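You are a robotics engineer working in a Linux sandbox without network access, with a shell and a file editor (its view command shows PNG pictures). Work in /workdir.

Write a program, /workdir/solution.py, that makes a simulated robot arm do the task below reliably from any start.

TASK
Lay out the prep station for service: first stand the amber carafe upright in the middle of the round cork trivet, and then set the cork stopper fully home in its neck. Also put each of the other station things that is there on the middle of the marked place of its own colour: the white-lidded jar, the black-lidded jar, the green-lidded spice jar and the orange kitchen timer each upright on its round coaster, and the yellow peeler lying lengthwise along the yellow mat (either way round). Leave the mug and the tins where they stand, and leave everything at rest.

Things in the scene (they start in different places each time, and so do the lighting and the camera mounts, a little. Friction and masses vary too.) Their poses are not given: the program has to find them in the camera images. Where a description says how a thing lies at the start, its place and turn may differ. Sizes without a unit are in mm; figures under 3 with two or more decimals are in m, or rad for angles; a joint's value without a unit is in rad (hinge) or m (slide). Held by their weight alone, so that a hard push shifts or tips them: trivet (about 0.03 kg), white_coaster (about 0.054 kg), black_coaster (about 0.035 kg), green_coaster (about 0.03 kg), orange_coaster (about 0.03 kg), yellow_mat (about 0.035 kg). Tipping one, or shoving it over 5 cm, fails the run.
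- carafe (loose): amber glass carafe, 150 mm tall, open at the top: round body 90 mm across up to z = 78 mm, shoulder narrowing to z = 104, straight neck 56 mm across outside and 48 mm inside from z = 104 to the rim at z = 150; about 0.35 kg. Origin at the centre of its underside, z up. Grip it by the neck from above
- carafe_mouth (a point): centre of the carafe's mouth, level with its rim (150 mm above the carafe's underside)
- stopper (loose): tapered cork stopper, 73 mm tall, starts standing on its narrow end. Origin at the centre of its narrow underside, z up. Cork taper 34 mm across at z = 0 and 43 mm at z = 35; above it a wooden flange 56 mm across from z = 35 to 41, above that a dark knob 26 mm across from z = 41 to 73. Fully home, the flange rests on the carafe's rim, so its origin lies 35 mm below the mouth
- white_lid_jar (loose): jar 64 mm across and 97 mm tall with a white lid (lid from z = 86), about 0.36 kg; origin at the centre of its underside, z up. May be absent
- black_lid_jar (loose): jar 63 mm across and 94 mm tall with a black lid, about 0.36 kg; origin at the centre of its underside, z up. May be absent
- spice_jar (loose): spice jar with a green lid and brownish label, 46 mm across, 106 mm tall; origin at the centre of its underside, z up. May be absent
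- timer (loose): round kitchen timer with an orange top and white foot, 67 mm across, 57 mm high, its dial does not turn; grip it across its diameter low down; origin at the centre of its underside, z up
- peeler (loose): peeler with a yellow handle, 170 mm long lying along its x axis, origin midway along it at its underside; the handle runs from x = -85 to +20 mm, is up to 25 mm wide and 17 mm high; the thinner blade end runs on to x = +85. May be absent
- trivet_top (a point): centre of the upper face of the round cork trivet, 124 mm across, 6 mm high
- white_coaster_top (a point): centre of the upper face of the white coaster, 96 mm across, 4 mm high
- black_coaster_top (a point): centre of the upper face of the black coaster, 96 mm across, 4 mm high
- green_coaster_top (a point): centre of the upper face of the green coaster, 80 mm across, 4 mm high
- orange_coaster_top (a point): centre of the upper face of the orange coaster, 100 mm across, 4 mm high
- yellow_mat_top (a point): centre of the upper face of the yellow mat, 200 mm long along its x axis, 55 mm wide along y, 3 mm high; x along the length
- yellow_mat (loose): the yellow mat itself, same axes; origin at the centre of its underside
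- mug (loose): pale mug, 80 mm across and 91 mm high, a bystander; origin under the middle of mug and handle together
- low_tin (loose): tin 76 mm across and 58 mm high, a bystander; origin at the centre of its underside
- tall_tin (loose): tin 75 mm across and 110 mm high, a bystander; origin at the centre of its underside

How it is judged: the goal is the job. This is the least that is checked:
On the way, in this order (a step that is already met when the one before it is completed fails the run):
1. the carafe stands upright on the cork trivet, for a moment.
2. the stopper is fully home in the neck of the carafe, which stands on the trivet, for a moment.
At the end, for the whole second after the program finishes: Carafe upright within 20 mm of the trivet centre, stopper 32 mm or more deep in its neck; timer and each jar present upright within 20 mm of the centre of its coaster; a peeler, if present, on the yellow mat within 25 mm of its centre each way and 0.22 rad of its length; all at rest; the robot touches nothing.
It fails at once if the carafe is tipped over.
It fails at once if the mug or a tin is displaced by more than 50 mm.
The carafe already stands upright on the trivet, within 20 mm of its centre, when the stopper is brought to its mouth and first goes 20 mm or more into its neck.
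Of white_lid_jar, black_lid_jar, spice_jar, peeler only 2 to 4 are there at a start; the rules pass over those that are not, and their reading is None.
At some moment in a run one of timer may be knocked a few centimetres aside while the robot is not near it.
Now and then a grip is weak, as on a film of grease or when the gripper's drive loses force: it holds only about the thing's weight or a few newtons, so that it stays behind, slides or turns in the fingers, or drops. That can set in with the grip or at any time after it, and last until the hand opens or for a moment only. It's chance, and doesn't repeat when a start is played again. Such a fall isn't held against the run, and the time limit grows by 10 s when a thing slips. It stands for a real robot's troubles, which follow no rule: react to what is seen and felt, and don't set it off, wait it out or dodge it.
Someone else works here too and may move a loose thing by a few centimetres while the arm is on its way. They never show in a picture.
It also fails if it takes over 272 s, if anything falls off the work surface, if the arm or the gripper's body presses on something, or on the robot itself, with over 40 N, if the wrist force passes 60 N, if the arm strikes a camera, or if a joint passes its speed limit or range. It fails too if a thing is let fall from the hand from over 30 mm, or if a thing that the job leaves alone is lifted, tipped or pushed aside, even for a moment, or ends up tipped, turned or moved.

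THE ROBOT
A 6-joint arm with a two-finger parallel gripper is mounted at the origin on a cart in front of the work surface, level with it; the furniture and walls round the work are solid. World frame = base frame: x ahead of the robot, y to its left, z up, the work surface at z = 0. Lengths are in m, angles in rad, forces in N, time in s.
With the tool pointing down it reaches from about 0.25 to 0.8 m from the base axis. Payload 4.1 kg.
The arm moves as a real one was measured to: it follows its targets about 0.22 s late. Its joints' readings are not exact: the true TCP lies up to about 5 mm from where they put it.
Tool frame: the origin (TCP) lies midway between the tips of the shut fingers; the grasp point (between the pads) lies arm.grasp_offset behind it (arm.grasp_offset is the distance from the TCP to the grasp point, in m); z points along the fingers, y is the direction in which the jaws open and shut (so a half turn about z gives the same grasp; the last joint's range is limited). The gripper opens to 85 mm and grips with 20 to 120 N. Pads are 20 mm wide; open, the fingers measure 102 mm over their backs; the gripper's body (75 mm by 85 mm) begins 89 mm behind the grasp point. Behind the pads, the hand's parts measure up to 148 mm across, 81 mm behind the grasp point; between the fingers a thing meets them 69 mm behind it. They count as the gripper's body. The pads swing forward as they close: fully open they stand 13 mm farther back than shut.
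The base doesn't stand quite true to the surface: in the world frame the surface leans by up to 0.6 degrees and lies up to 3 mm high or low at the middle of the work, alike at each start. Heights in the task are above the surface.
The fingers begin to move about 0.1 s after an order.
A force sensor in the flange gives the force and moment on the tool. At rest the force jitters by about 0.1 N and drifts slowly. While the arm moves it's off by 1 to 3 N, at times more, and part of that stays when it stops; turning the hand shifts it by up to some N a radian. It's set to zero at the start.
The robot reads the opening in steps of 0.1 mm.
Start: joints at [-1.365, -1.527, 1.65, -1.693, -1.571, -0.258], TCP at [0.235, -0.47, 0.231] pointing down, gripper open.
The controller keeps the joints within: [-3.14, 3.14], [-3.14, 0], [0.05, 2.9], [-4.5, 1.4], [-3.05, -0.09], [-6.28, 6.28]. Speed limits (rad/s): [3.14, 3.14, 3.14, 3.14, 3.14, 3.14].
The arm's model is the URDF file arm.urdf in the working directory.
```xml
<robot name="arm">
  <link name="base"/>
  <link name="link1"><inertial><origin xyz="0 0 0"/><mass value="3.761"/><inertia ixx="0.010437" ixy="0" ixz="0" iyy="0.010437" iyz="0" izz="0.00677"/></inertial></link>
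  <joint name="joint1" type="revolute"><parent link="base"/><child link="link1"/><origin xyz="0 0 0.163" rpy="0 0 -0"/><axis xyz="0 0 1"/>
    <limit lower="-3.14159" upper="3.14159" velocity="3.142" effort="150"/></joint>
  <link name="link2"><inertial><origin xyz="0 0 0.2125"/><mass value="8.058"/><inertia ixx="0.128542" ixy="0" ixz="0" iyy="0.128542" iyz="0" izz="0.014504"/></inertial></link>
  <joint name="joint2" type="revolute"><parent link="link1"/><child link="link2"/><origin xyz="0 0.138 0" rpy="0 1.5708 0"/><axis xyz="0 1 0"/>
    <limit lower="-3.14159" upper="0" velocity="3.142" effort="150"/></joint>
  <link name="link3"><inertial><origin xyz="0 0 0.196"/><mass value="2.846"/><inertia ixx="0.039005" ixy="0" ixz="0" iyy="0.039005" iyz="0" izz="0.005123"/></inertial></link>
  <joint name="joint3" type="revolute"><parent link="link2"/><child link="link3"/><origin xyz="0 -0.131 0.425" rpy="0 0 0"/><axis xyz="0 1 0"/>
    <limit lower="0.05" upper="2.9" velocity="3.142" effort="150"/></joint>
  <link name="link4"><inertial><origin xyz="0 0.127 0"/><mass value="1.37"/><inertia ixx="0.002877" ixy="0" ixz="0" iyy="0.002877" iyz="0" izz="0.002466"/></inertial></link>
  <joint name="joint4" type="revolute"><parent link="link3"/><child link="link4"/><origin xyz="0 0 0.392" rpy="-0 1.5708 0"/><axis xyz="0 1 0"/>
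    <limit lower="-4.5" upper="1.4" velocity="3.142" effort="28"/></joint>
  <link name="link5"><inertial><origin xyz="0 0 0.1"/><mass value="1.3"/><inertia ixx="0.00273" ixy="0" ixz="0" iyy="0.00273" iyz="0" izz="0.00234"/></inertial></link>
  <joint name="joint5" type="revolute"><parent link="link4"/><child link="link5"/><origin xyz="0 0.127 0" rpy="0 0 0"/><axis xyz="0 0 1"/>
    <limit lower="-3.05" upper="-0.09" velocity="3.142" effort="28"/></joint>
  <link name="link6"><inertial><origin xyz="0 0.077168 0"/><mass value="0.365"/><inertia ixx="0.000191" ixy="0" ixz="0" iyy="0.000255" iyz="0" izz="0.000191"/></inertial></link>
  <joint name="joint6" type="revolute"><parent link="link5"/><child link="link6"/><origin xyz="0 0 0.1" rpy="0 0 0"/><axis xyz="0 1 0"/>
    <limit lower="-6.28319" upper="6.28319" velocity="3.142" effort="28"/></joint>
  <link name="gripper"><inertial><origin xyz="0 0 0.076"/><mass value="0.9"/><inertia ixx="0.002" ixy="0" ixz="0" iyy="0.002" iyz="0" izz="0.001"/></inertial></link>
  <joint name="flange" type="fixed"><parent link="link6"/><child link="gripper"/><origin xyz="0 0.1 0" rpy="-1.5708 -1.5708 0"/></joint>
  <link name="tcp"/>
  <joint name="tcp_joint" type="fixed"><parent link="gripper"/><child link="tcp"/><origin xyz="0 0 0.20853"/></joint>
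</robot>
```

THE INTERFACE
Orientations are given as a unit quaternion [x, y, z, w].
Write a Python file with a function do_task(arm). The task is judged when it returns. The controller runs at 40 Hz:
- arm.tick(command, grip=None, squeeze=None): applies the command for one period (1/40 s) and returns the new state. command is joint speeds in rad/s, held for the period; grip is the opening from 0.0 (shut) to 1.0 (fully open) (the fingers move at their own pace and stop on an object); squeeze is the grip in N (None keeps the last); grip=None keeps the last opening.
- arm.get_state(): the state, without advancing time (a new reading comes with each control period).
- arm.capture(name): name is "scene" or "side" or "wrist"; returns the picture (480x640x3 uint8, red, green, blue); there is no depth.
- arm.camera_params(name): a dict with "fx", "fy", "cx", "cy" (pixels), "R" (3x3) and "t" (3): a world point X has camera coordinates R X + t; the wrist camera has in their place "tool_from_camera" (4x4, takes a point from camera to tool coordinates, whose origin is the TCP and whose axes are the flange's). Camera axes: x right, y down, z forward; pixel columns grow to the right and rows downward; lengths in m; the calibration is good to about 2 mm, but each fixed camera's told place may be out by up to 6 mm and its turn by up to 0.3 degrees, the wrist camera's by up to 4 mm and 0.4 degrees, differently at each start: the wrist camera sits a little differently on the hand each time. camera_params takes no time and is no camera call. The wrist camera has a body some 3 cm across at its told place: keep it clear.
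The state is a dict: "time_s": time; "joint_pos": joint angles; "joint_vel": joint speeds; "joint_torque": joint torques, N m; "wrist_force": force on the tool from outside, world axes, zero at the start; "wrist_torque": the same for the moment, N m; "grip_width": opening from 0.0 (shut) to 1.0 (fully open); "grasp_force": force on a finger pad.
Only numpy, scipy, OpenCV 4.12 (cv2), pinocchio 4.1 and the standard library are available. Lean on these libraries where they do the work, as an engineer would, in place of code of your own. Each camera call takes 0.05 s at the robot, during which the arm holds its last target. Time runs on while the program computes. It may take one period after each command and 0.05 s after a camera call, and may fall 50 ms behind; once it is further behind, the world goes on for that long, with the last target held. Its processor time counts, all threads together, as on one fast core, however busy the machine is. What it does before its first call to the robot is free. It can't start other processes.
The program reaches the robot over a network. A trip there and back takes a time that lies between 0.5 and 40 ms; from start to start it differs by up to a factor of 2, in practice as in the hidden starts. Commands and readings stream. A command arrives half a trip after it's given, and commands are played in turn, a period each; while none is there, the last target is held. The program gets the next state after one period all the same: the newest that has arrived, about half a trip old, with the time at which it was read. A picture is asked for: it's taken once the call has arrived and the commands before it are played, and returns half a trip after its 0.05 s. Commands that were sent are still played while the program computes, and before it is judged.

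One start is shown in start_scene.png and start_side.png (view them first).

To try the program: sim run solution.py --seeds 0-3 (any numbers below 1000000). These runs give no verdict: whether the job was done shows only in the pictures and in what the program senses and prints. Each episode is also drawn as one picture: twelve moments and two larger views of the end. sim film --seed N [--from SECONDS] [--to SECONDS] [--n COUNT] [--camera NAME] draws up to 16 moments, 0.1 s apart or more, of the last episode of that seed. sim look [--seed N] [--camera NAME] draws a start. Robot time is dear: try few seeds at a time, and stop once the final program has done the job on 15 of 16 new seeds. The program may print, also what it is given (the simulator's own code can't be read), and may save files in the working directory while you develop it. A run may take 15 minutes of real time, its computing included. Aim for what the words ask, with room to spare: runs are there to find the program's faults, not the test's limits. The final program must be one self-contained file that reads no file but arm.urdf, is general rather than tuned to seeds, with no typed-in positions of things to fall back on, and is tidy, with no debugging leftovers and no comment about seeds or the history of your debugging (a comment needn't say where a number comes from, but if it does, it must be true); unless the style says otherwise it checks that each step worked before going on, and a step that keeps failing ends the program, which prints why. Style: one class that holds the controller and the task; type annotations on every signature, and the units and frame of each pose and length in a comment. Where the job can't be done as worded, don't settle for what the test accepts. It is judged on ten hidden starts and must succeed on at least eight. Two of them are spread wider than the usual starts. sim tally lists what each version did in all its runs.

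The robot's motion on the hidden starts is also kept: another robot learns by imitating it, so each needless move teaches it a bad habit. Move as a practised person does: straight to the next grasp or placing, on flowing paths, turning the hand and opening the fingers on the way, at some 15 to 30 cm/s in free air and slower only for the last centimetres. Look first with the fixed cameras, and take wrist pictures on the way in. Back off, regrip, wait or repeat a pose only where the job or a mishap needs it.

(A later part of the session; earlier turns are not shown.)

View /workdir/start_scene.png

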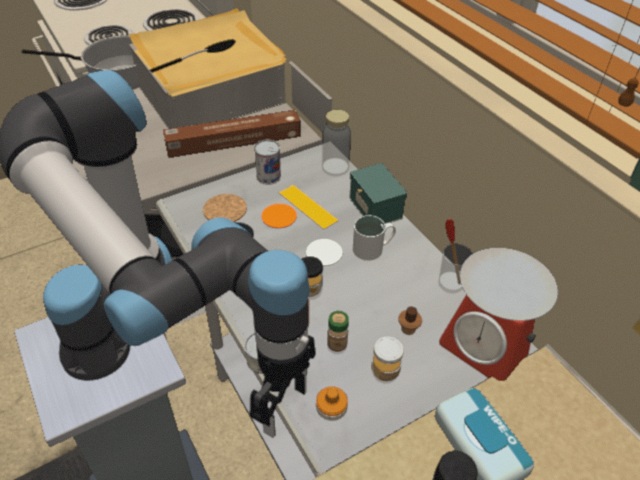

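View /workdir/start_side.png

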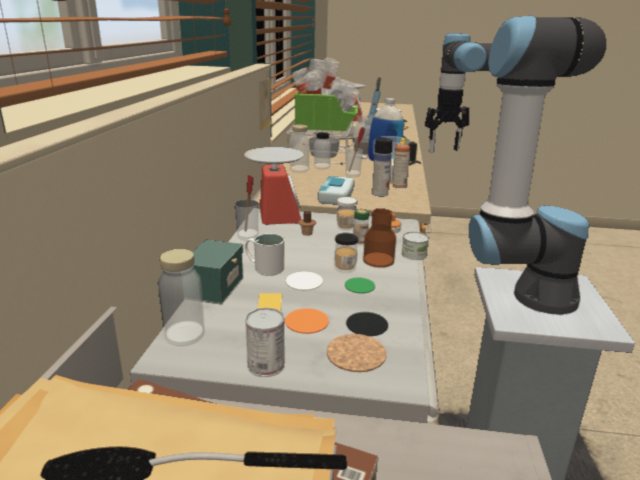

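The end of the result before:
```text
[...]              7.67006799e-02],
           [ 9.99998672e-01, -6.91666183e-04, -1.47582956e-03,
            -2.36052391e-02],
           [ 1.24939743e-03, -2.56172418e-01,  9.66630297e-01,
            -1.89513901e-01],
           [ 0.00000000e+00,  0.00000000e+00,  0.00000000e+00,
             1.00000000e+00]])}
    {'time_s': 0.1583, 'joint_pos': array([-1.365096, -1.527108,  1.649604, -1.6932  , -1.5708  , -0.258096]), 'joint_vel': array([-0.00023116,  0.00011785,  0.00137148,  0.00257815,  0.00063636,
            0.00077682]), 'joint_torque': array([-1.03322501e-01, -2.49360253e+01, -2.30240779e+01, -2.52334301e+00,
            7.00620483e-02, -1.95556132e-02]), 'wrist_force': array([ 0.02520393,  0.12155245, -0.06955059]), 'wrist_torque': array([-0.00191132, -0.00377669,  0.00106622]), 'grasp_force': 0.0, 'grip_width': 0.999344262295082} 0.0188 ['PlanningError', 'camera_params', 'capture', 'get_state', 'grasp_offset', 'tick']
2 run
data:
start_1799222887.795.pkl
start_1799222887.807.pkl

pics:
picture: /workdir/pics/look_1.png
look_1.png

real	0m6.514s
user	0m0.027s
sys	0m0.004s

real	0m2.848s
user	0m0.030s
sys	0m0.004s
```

```bash
cd /workdir; rm data/*; cat > dev/probe.py <<'E'
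import numpy as np, pickle, time, os, glob
def do_task(arm):
    d={}
    for n in ("scene","side","wrist"):
        d[n]=(arm.capture(n),arm.camera_params(n))
    d['state']=arm.get_state()
    key='%08d'%(int(abs(d['scene'][1]['t'][0])*1e8))
    print('KEY',key)
    pickle.dump(d,open(f'data/start_{key}.pkl','wb'))
E
cat > dev/rename.py <<'E'
import sys,re,os,json
txt=sys.stdin.read()
m=json.load(open('data/keys.json')) if os.path.exists('data/keys.json') else {}
for s,k in re.findall(r'seed (\d+):.*?KEY (\d+)',txt,re.S):
    m[s]=k
    if os.path.exists(f'data/start_{k}.pkl'): os.rename(f'data/start_{k}.pkl',f'data/s{s}.pkl')
json.dump(m,open('data/keys.json','w'))
E
sim run dev/probe.py --seeds 0-23 | python dev/rename.py; ls data
cat > dev/mont.py <<'E'
import pickle,cv2,numpy as np,sys
a,b=int(sys.argv[1]),int(sys.argv[2])
rows=[]
for s in range(a,b):
    d=pickle.load(open(f'data/s{s}.pkl','rb'))
    A=cv2.resize(d['scene'][0][100:480,130:560],None,fx=1.5,fy=1.5,interpolation=cv2.INTER_CUBIC)
    B=cv2.resize(d['side'][0][160:420,130:480],None,fx=570/260,fy=570/260,interpolation=cv2.INTER_CUBIC)
    rows.append(np.hstack([A,B]))
cv2.imwrite('pics/m.png',np.vstack(rows)[...,::-1])
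E
python dev/mont.py 0 3
```

View /workdir/pics/m.png

```text
keys.json
s0.pkl
s1.pkl
s10.pkl
s11.pkl
s12.pkl
s13.pkl
s14.pkl
s15.pkl
s16.pkl
s17.pkl
s18.pkl
s19.pkl
s2.pkl
s20.pkl
s21.pkl
s22.pkl
s23.pkl
s3.pkl
s4.pkl
s5.pkl
s6.pkl
s7.pkl
s8.pkl
s9.pkl
```

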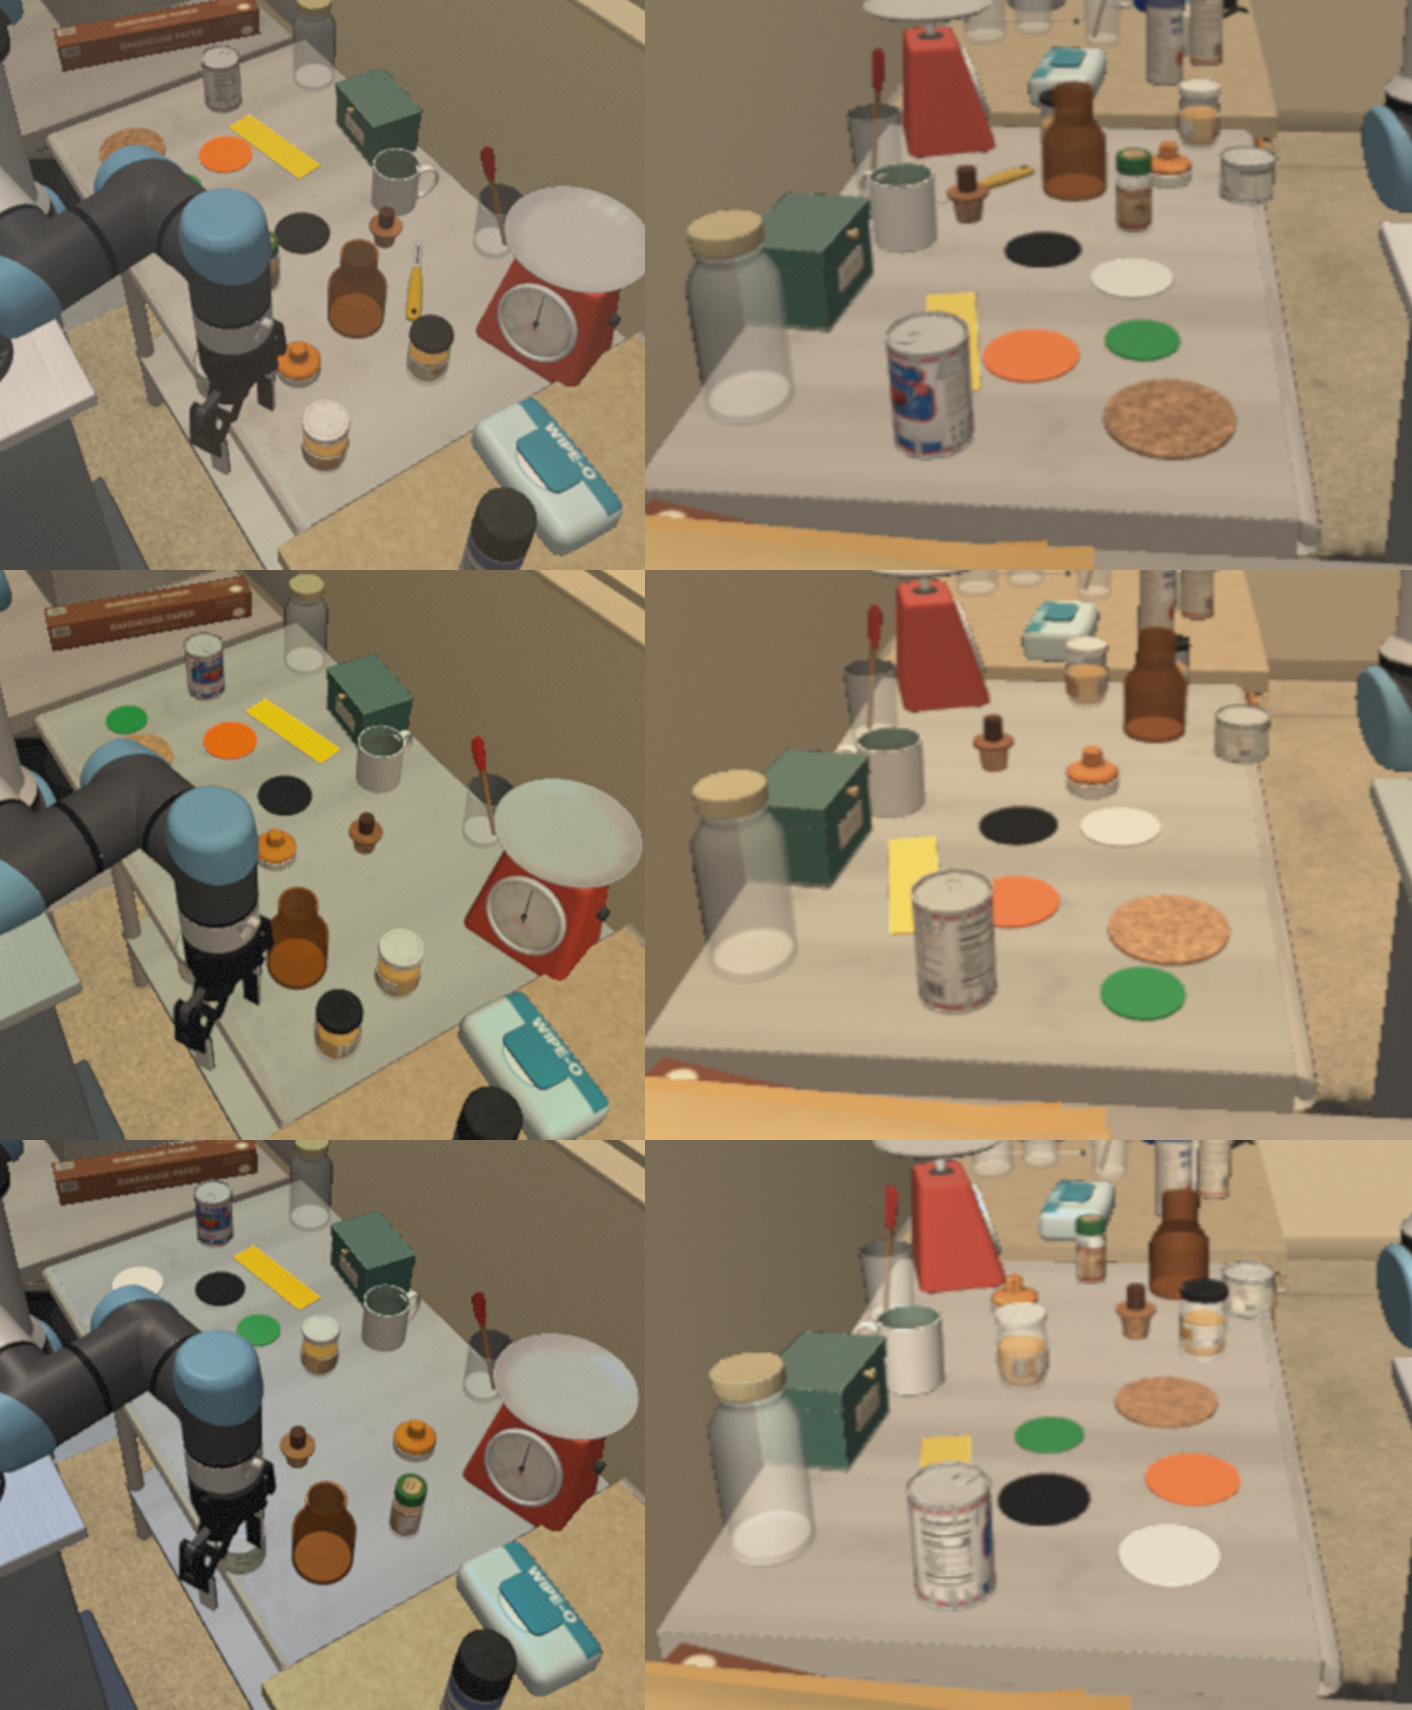

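```bash
cd /workdir; cat > dev/ortho.py <<'E'
import pickle,cv2,numpy as np,sys
def ortho(img,p,z=0,res=0.002):
    xs=np.arange(0.95,0.2,-res); ys=np.arange(0.6,-0.6,-res)
    X,Y=np.meshgrid(xs,ys,indexing='ij')
    P=np.stack([X,Y,0*X+z],-1)@p['R'].T+p['t']
    u=p['fx']*P[...,0]/P[...,2]+p['cx'];v=p['fy']*P[...,1]/P[...,2]+p['cy']
    o=cv2.remap(img,u.astype('f4'),v.astype('f4'),cv2.INTER_LINEAR)
    for x in np.arange(.3,.91,.1):
        r=int((.95-x)/res); cv2.line(o,(0,r),(12,r),(255,0,0)); cv2.putText(o,'%.1f'%x,(12,r+4),0,.35,(255,0,0))
    for y in np.arange(-.5,.51,.1):
        r=int((.6-y)/res); cv2.line(o,(r,375),(r,363),(255,0,0)); cv2.putText(o,'%.1f'%y,(r-10,360),0,.35,(255,0,0))
    return o
if __name__=='__main__':
  rows=[]
  for s in range(int(sys.argv[1]),int(sys.argv[2])):
    d=pickle.load(open(f'data/s{s}.pkl','rb'))
    rows.append(np.hstack([ortho(*d['scene']),ortho(*d['side'])]))
  cv2.imwrite('pics/m.png',np.vstack(rows)[...,::-1])
E
python dev/ortho.py 3 7
python - <<'E'
import pickle,cv2,numpy as np
ims=[]
for s in range(4):
    d=pickle.load(open(f'data/s{s}.pkl','rb')); ims.append(d['wrist'][0])
    for n in('scene','side'): p=d[n][1]; print(n,-p['R'].T@p['t'])
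cv2.imwrite('pics/w.png',np.vstack([np.hstack(ims[:2]),np.hstack(ims[2:])])[...,::-1])
ims=[]
for s in range(4,24):
    d=pickle.load(open(f'data/s{s}.pkl','rb')); ims.append(d['scene'][0][110:480,150:540])
cv2.imwrite('pics/a.png',np.vstack([np.hstack(ims[i:i+5]) for i in range(0,20,5)])[...,::-1])
E
```

View /workdir/pics/m.png

View /workdir/pics/w.png

View /workdir/pics/a.png

```text
scene [ 0.00797633 -0.96377959  1.15168805]
side [0.41937121 1.17865325 0.6121257 ]
scene [ 0.02413909 -0.94540532  1.15447776]
side [0.43688244 1.18355492 0.63540107]
scene [ 0.00328512 -0.96411278  1.16026468]
side [0.44197654 1.17852129 0.63048418]
scene [ 0.01282495 -0.9524533   1.16460303]
side [0.41893938 1.1760775  0.62710074]
```

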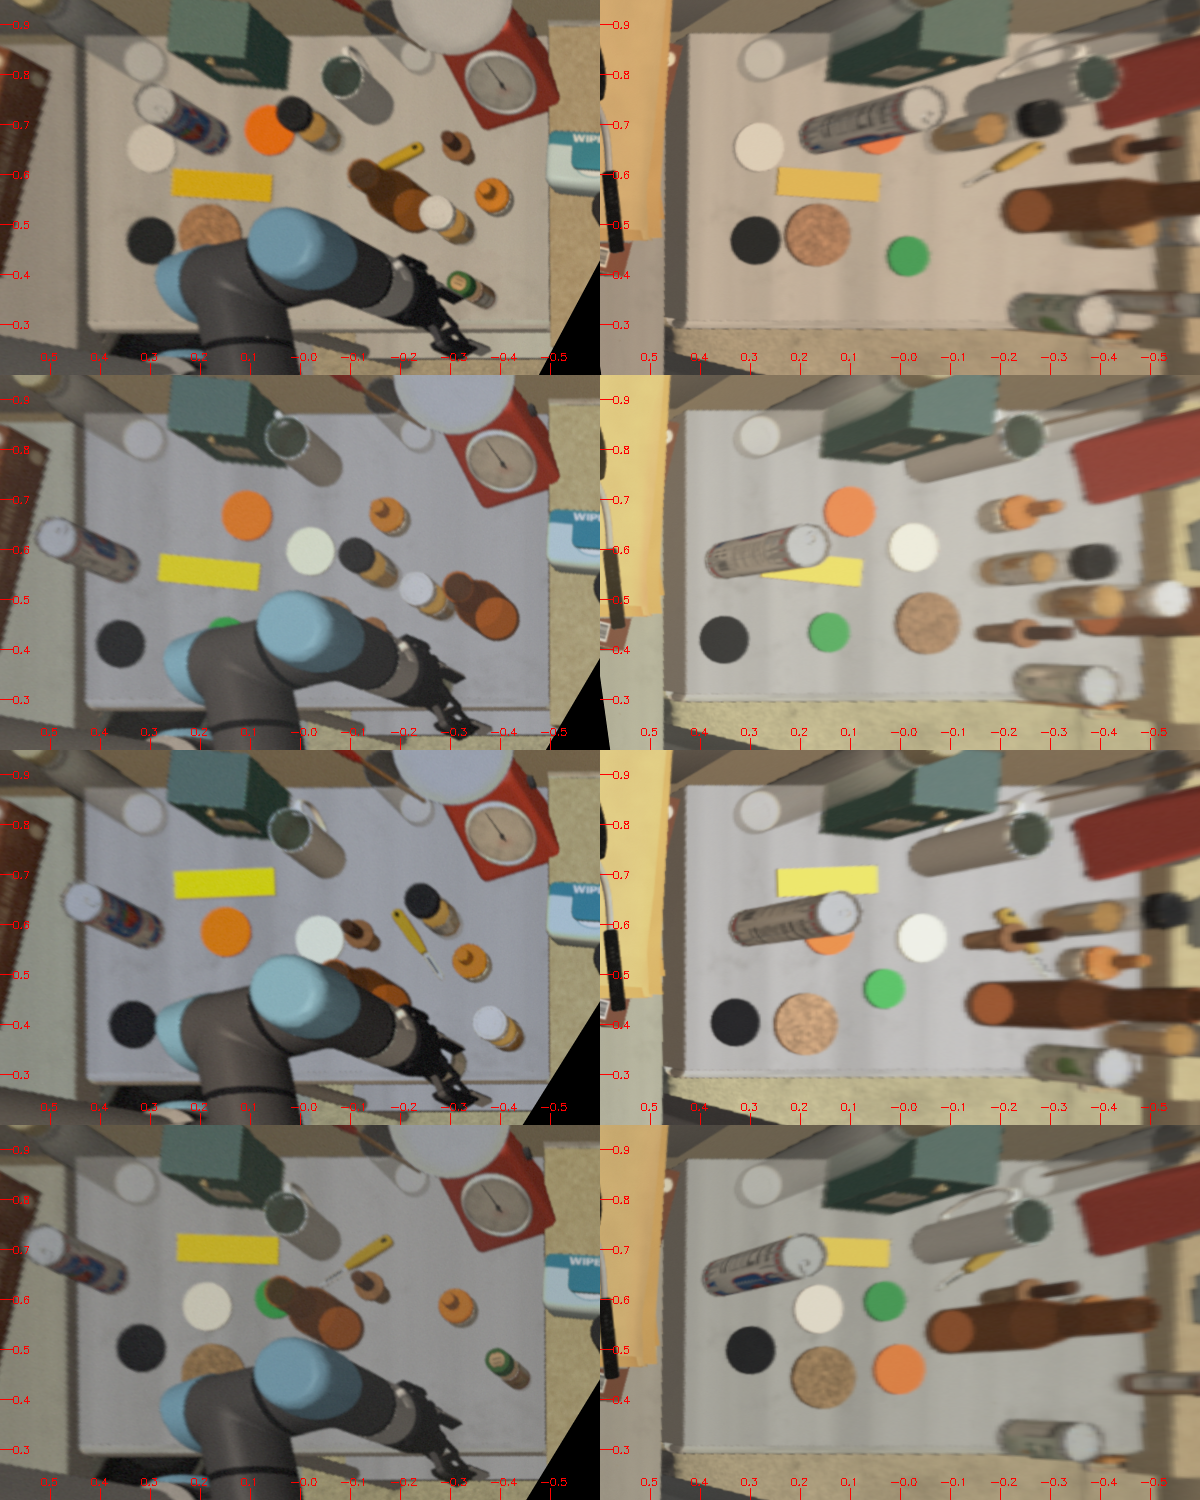

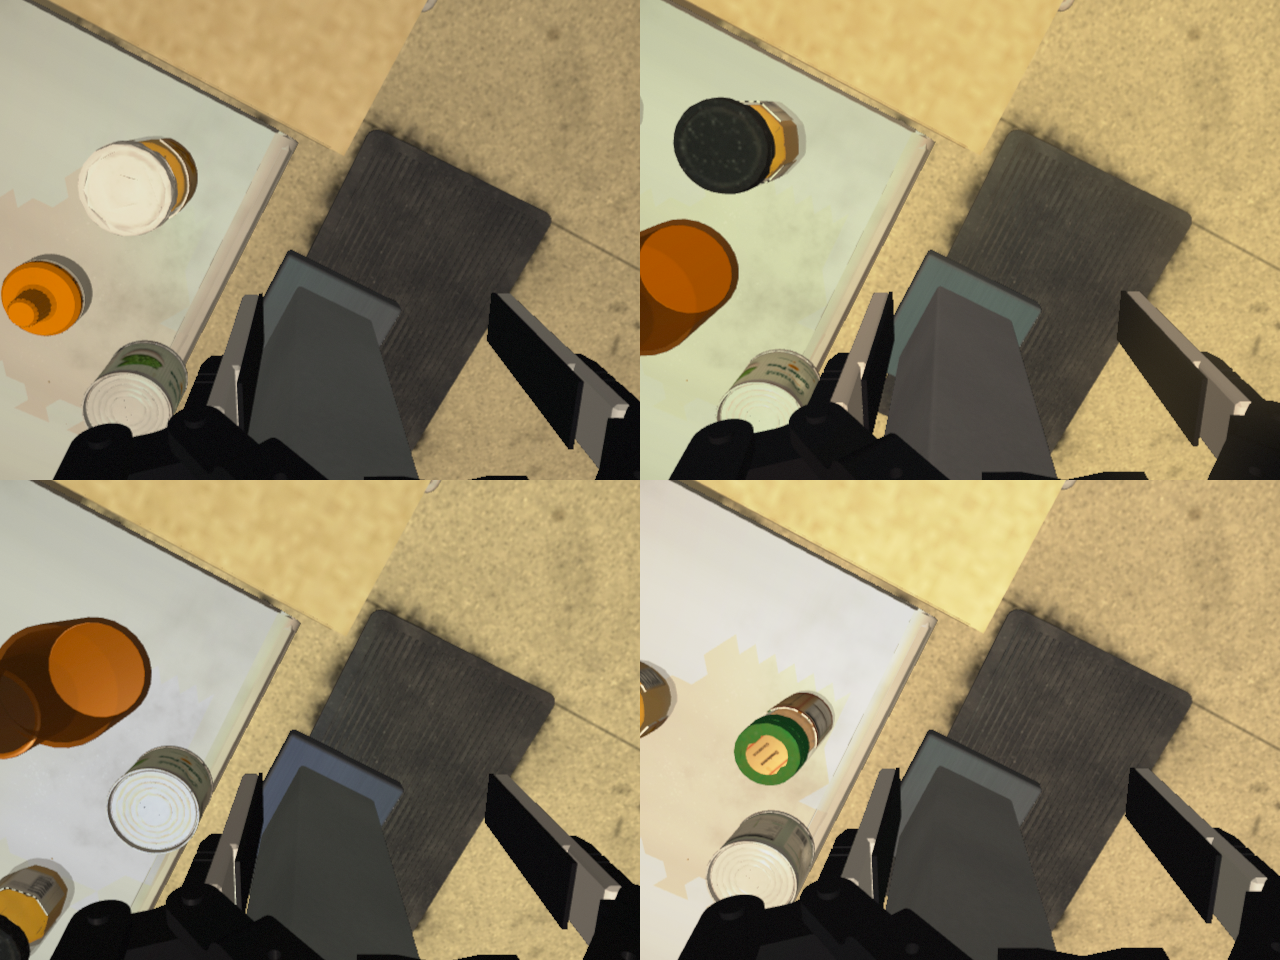

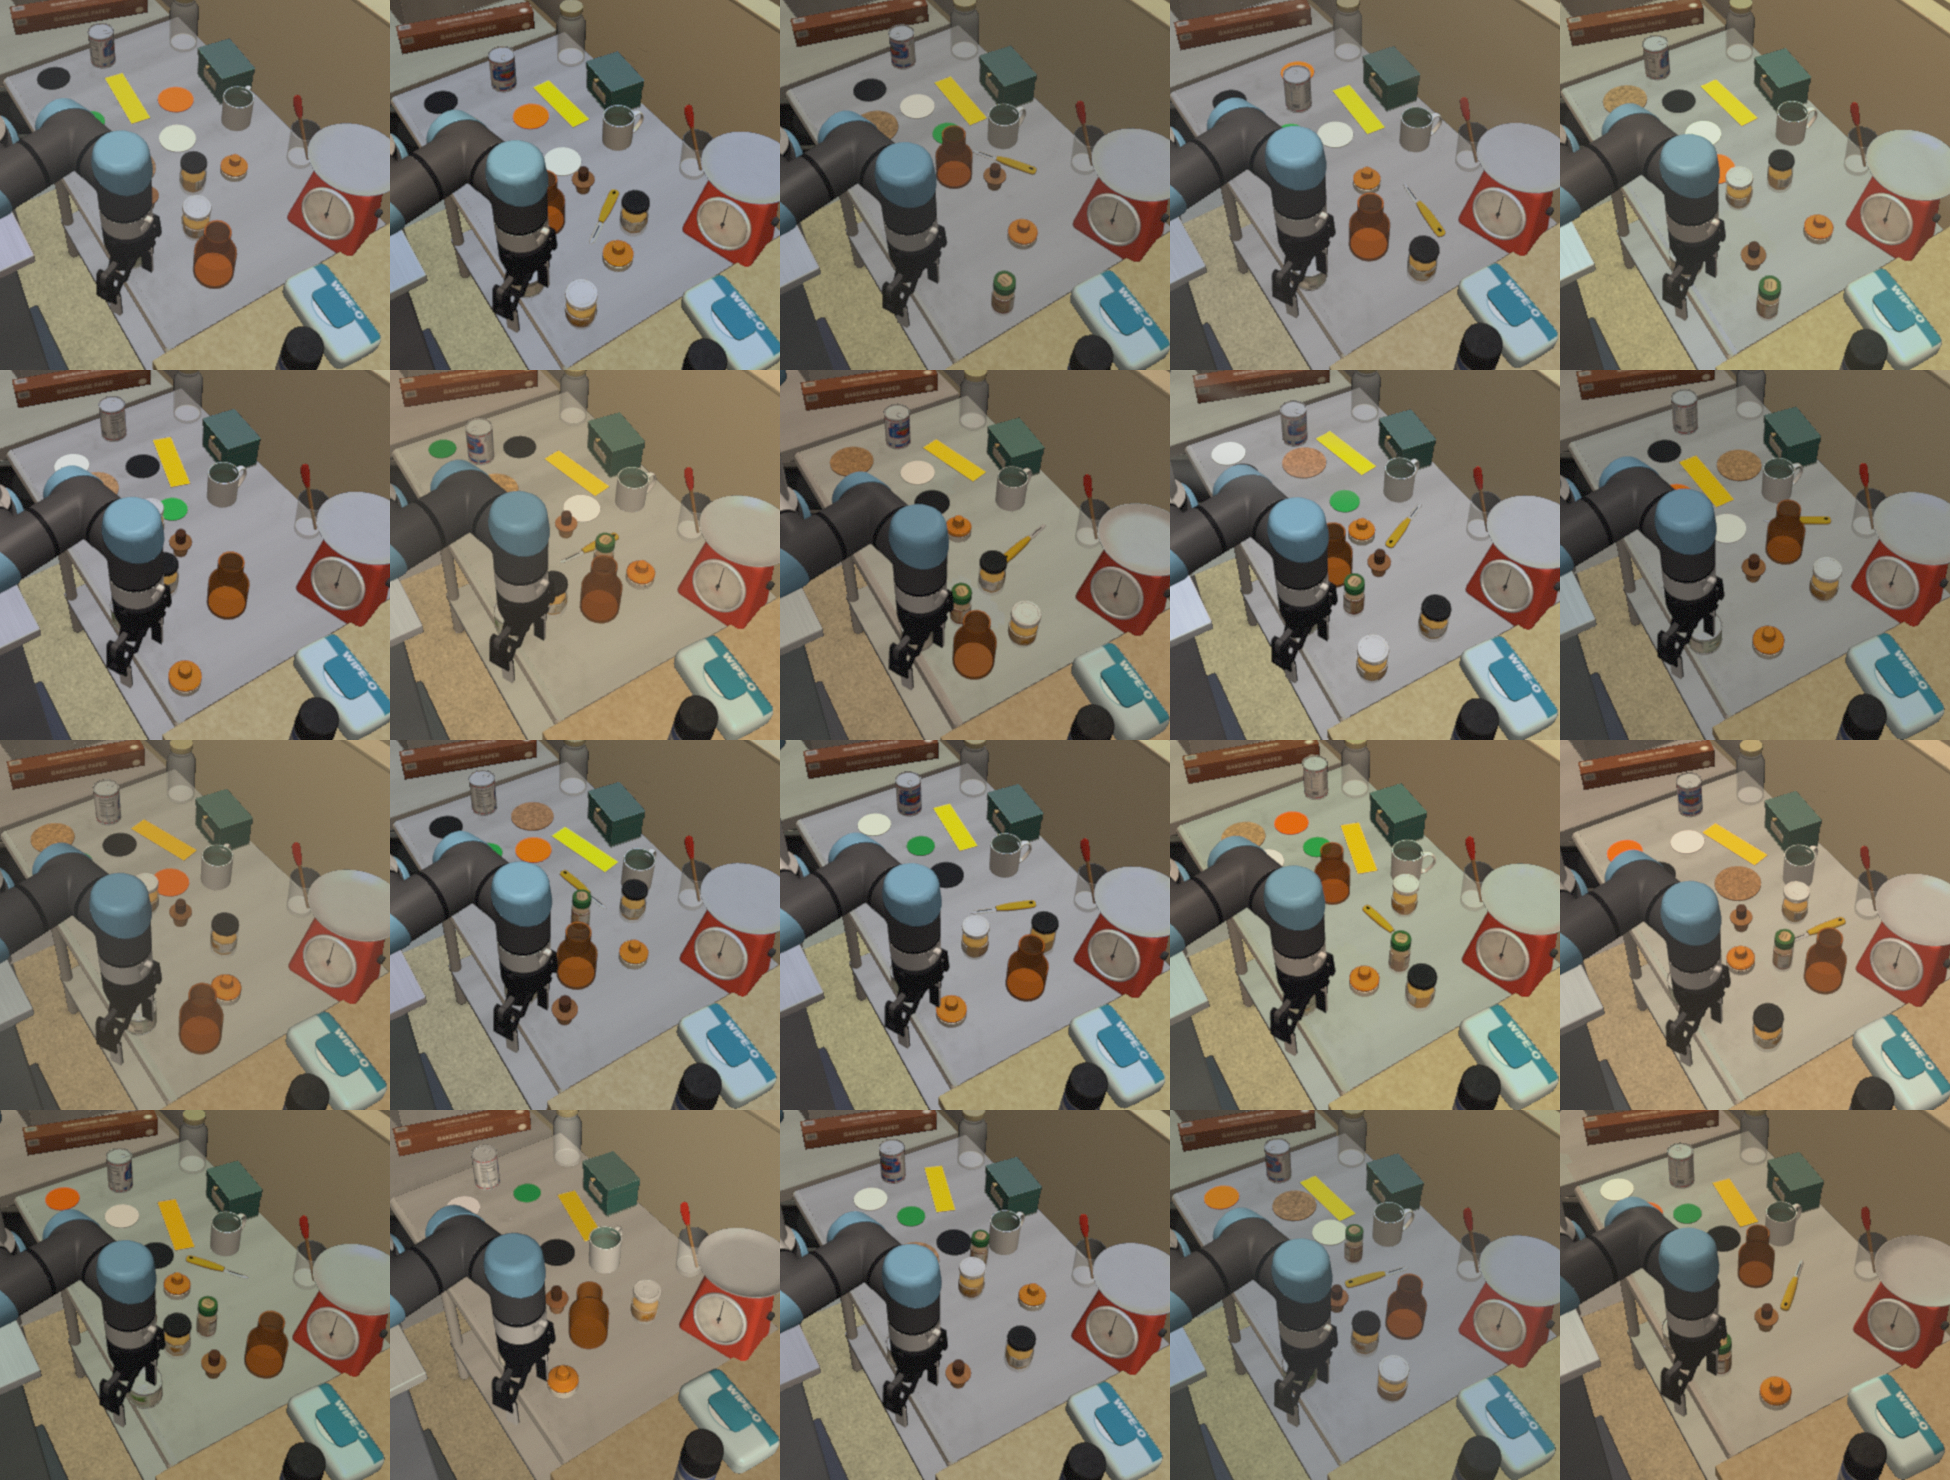

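```bash
cd /workdir; cat > dev/exp1.py <<'E'
import numpy as np, pickle, time, pinocchio as pin
M=pin.buildModelFromUrdf('arm.urdf'); D=M.createData(); F=M.getFrameId('tcp')
def fk(q):
    pin.framesForwardKinematics(M,D,q); return D.oMf[F].homogeneous.copy()
def rot(yaw): c,s=np.cos(yaw),np.sin(yaw); return np.array([[c,s,0],[s,-c,0],[0,0,-1.]])
def ik(p,q):
    q=q.copy()
    for i in range(4):
        T=fk(q); e=np.r_[p[:3]-T[:3,3],pin.log3(rot(p[3])@T[:3,:3].T)]
        q+=np.linalg.solve(pin.computeFrameJacobian(M,D,q,F,pin.LOCAL_WORLD_ALIGNED),e)
    return q
def do_task(arm):
    log=[];pics=[]
    st=arm.get_state(); S={'q':st['joint_pos'].copy()}
    T=fk(S['q']); S['p']=np.r_[T[:3,3],np.arctan2(T[1,0],T[0,0])]; print(S['p'])
    def tick(p,**k):
        q=ik(p,S['q']); s=arm.tick((q-S['q'])*40,**k); S['q']=q; S['p']=p; log.append((s,q,p)); return s
    def cap(n):
        a=arm.get_state(); im=arm.capture(n); b=arm.get_state(); pics.append((n,im,arm.camera_params(n),a,b,len(log)))
    def move(g,T,caps=(),**k):
        p0=S['p']; n=int(T*40)
        for i in range(1,n+1):
            u=i/n; tick(p0+(np.array(g)-p0)*(3*u*u-2*u**3),**k)
            if i in caps: cap('wrist')
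    def wait(T,**k):
        for i in range(int(T*40)): tick(S['p'],**k)
    for n in('scene','side','wrist'): cap(n)
    move([.5,-.3,.33,-.6],1.6); wait(.6)
    for n in('scene','side','wrist'): cap(n)
    move([.55,-.2,.25,-.3],.8); wait(.6); cap('wrist')
    move([.5,.2,.25,-.3],1.8,caps=(20,36,50)); wait(.6)
    for n in('scene','side','wrist'): cap(n)
    wait(1.2,grip=0.,squeeze=40); cap('wrist'); wait(.8,grip=.5); cap('wrist'); wait(.8,grip=1.)
    p=S['p'].copy(); p[2]+=.004; tick(p); wait(.8)
    pickle.dump((log,pics),open('data/exp1.pkl','wb'))
E
sim run dev/exp1.py --seeds 0
python - <<'E'
import pickle,numpy as np,cv2,sys
sys.path.insert(0,'dev'); from exp1 import fk
np.set_printoptions(precision=4,suppress=True,linewidth=170)
log,pics=pickle.load(open('data/exp1.pkl','rb'))
for p in pics: print(p[0],p[3]['time_s'],p[4]['time_s'],log[p[5]][0]['time_s'],log[p[5]+1][0]['time_s'])
for s,q,p in log[-36:]: print(s['time_s'],p[2],round(fk(s['joint_pos'])[2,3],5))
print([(round(s['grip_width'],2),round(s['grasp_force'])) for s,q,p in log[-146:-34]])
for s,q,p in log[:270:6]: print(s['time_s'],p[:3],fk(s['joint_pos'])[:3,3],s['wrist_force'])
w=[p[1] for p in pics[3:]]
cv2.imwrite('pics/w.png',np.vstack([np.hstack(w[i:i+3]) for i in range(0,12,3)])[...,::-1])
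E
```

View /workdir/pics/w.png

```text
seed 0: ran (11.72 s)
  peaks (forces smoothed over 0.04 s; joint_speed as a share of its limit): {'wrist_N': 1.1, 'joint_speed': 0.18}
  printed:
    [ 0.2348444  -0.46952322  0.23114871 -1.10698433]
seed 0 drawn, picture: /workdir/pics/film_27_0.png
1 run
scene 0.0 0.05 0.1833 0.2083
side 0.05 0.1083 0.1833 0.2083
wrist 0.1083 0.1583 0.1833 0.2083
scene 2.3583 2.4083 2.5417 2.5667
side 2.4083 2.4667 2.5417 2.5667
wrist 2.4667 2.5167 2.5417 2.5667
wrist 3.9167 3.9667 3.9917 4.0167
wrist 4.4667 4.5167 4.5417 4.5667
wrist 4.9167 4.975 5.0 5.025
wrist 5.325 5.375 5.4 5.425
scene 6.525 6.575 6.7083 6.7333
side 6.575 6.6333 6.7083 6.7333
wrist 6.6333 6.6833 6.7083 6.7333
wrist 7.8833 7.9333 7.9583 7.9833
wrist 8.7333 8.7917 8.8167 8.8417
9.5417 0.25 0.25
9.5667 0.25 0.25
9.5917 0.25 0.24999
9.6167 0.254 0.25001
9.6417 0.254 0.25001
9.6667 0.254 0.25007
9.6917 0.254 0.25033
9.7167 0.254 0.25073
9.7417 0.254 0.25119
9.7667 0.254 0.25162
9.7917 0.254 0.25202
9.8167 0.254 0.25237
9.8417 0.254 0.25266
9.8667 0.254 0.25291
9.8917 0.254 0.2531
9.9167 0.254 0.25328
9.9417 0.254 0.25342
9.9667 0.254 0.25352
9.9917 0.254 0.25362
10.0167 0.254 0.25368
10.0417 0.254 0.25375
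10.0667 0.254 0.2538
10.0917 0.254 0.25385
10.1167 0.254 0.25387
10.1417 0.254 0.25389
10.1667 0.254 0.25392
10.1917 0.254 0.25394
10.2167 0.254 0.25394
10.2417 0.254 0.25396
10.2667 0.254 0.25396
10.2917 0.254 0.25397
10.3167 0.254 0.25399
10.3417 0.254 0.25398
10.3667 0.254 0.25399
10.3917 0.254 0.25399
10.4167 0.254 0.254
[(1.0, 0), (1.0, 0), (1.0, 0), (1.0, 0), (1.0, 0), (0.97, 0), (0.93, 0), (0.89, 0), (0.84, 0), (0.8, 0), (0.76, 0), (0.71, 0), (0.67, 0), (0.62, 0), (0.58, 0), (0.54, 0), (0.49, 0), (0.45, 0), (0.4, 0), (0.36, 0), (0.32, 0), (0.27, 0), (0.23, 0), (0.18, 0), (0.14, 0), (0.1, 0), (0.05, 0), (0.01, 0), (0.0, 0), (0.0, 0), (0.0, 0), (0.0, 0), (0.0, 0), (0.0, 0), (0.0, 0), (0.0, 0), (0.0, 0), (0.0, 0), (0.0, 0), (0.0, 0), (0.0, 0), (0.0, 0), (0.0, 0), (0.0, 0), (0.0, 0), (0.0, 0), (0.0, 0), (0.0, 0), (0.0, 0), (0.0, 0), (0.0, 0), (0.0, 0), (0.0, 0), (0.03, 0), (0.07, 0), (0.11, 0), (0.16, 0), (0.2, 0), (0.25, 0), (0.29, 0), (0.33, 0), (0.38, 0), (0.42, 0), (0.46, 0), (0.49, 0), (0.5, 0), (0.5, 0), (0.5, 0), (0.5, 0), (0.5, 0), (0.5, 0), (0.5, 0), (0.5, 0), (0.5, 0), (0.5, 0), (0.5, 0), (0.5, 0), (0.5, 0), (0.5, 0), (0.5, 0), (0.5, 0), (0.5, 0), (0.5, 0), (0.5, 0), (0.5, 0), (0.53, 0), (0.57, 0), (0.61, 0), (0.66, 0), (0.7, 0), (0.74, 0), (0.79, 0), (0.83, 0), (0.88, 0), (0.92, 0), (0.97, 0), (0.99, 0), (1.0, 0), (1.0, 0), (1.0, 0), (1.0, 0), (1.0, 0), (1.0, 0), (1.0, 0), (1.0, 0), (1.0, 0), (1.0, 0), (1.0, 0), (1.0, 0), (1.0, 0), (1.0, 0), (1.0, 0)]
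0.1833 [ 0.235  -0.4694  0.2312] [ 0.2349 -0.4695  0.2311] [ 0.0796  0.1064 -0.0029]
0.3333 [ 0.2437 -0.4639  0.2344] [ 0.2354 -0.4691  0.2313] [-0.6437 -0.294  -0.1051]
0.4833 [ 0.2632 -0.4514  0.2417] [ 0.2415 -0.4653  0.2336] [-0.6612 -0.527  -0.5714]
0.6333 [ 0.2911 -0.4336  0.2521] [ 0.2568 -0.4557  0.2392] [-1.3846  0.2716 -0.7697]
0.7833 [ 0.3246 -0.4121  0.2646] [ 0.2808 -0.4408  0.2481] [-2.2899  0.0433 -0.0293]
0.9333 [ 0.3612 -0.3887  0.2783] [ 0.3114 -0.4218  0.2595] [-1.6769 -0.4615 -1.4198]
1.0833 [ 0.3982 -0.3651  0.2921] [ 0.3461 -0.4     0.2724] [-1.9387  0.9096  0.1641]
1.2333 [ 0.4331 -0.3428  0.3051] [ 0.3823 -0.377   0.286 ] [-2.0055  0.2699 -0.4718]
1.3833 [ 0.4631 -0.3236  0.3163] [ 0.4175 -0.3545  0.2992] [-1.7117  1.4015 -0.1087]
1.5333 [ 0.4857 -0.3091  0.3247] [ 0.4489 -0.3341  0.311 ] [-3.2778  0.6409 -0.4181]
1.6833 [ 0.4983 -0.3011  0.3294] [ 0.4741 -0.3175  0.3204] [-3.01    0.1366 -0.1438]
1.8333 [ 0.5  -0.3   0.33] [ 0.4905 -0.3066  0.3265] [-2.7015  0.279  -0.0363]
1.9833 [ 0.5  -0.3   0.33] [ 0.4972 -0.3019  0.3289] [-2.9103 -0.0639 -0.2129]
2.1333 [ 0.5  -0.3   0.33] [ 0.4993 -0.3005  0.3297] [-3.4509 -0.0403 -0.4834]
2.2833 [ 0.5  -0.3   0.33] [ 0.4998 -0.3001  0.3299] [-3.6597 -0.095  -0.452 ]
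2.5917 [ 0.5012 -0.2975  0.328 ] [ 0.5  -0.3   0.33] [-3.6247 -0.0985 -0.595 ]
2.7417 [ 0.5096 -0.2807  0.3146] [ 0.5013 -0.2976  0.328 ] [-3.6386 -0.519  -0.353 ]
2.8917 [ 0.5227 -0.2547  0.2937] [ 0.5074 -0.2859  0.3186] [-3.8234 -1.74    0.8875]
3.0417 [ 0.5363 -0.2273  0.2719] [ 0.5183 -0.2648  0.3016] [-4.1453 -0.6515  1.1652]
3.1917 [ 0.5467 -0.2066  0.2552] [ 0.5311 -0.2397  0.2814] [-4.3507 -1.2719  0.2837]
3.3417 [ 0.55 -0.2   0.25] [ 0.5418 -0.2176  0.2638] [-4.3246 -1.0984 -0.7754]
3.4917 [ 0.55 -0.2   0.25] [ 0.5475 -0.2055  0.2543] [-4.8308 -0.1208 -0.4684]
3.6417 [ 0.55 -0.2   0.25] [ 0.5493 -0.2015  0.2512] [-5.0394 -1.3027 -0.7118]
3.7917 [ 0.55 -0.2   0.25] [ 0.5498 -0.2004  0.2503] [-4.9202 -1.2379 -0.1236]
3.9917 [ 0.55   -0.1998  0.25  ] [ 0.55   -0.2001  0.2501] [-5.0002 -0.9911 -0.0515]
4.1417 [ 0.5487 -0.1894  0.25  ] [ 0.5499 -0.1993  0.25  ] [-5.0151 -1.9803 -0.2202]
4.2917 [ 0.5457 -0.1656  0.25  ] [ 0.549  -0.192   0.2499] [-4.9457 -1.7945 -0.2215]
4.4417 [ 0.5414 -0.1311  0.25  ] [ 0.5469 -0.1734  0.25  ] [-4.616  -2.1699 -0.1623]
4.6417 [ 0.5361 -0.0888  0.25  ] [ 0.5426 -0.1371  0.2501] [-4.1323 -1.9148 -0.346 ]
4.7917 [ 0.5302 -0.0414  0.25  ] [ 0.5387 -0.1034  0.2501] [-5.1674 -1.9605 -0.5794]
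5.0 [0.524  0.0083 0.25  ] [ 0.5317 -0.0426  0.2501] [-4.273  -0.5582 -0.1454]
5.15 [0.5178 0.0576 0.25  ] [ 0.5267 -0.0047  0.2501] [-6.5733 -2.2682 -1.0828]
5.3 [0.512  0.1036 0.25  ] [0.5216 0.0382 0.2501] [-4.0486 -1.7262 -0.7267]
5.5 [0.507  0.1436 0.25  ] [0.5146 0.0927 0.2501] [-5.6262 -1.7876 -0.1177]
5.65 [0.5031 0.1748 0.25  ] [0.51   0.1276 0.25  ] [-5.485  -1.1065  0.5593]
5.8 [0.5007 0.1945 0.25  ] [0.5058 0.1597 0.25  ] [-4.5889 -0.8654  0.0564]
5.95 [0.5  0.2  0.25] [0.5026 0.1831 0.25  ] [-4.0929 -0.6126  0.207 ]
6.1 [0.5  0.2  0.25] [0.5008 0.1948 0.25  ] [-4.7733 -0.2183 -0.0975]
6.25 [0.5  0.2  0.25] [0.5002 0.1986 0.25  ] [-4.9392 -1.2225 -0.1695]
6.4 [0.5  0.2  0.25] [0.5001 0.1996 0.25  ] [-4.7428 -1.2445 -0.2325]
6.7083 [0.5  0.2  0.25] [0.5  0.2  0.25] [-4.9059 -1.1109 -0.2024]
6.8583 [0.5  0.2  0.25] [0.5  0.2  0.25] [-4.9472 -1.1176 -0.3417]
7.0083 [0.5  0.2  0.25] [0.5  0.2  0.25] [-4.7118 -1.2085 -0.1132]
7.1583 [0.5  0.2  0.25] [0.5  0.2  0.25] [-4.7424 -1.0085 -0.1174]
7.3083 [0.5  0.2  0.25] [0.5  0.2  0.25] [-4.6541 -1.0854 -0.1877]
```

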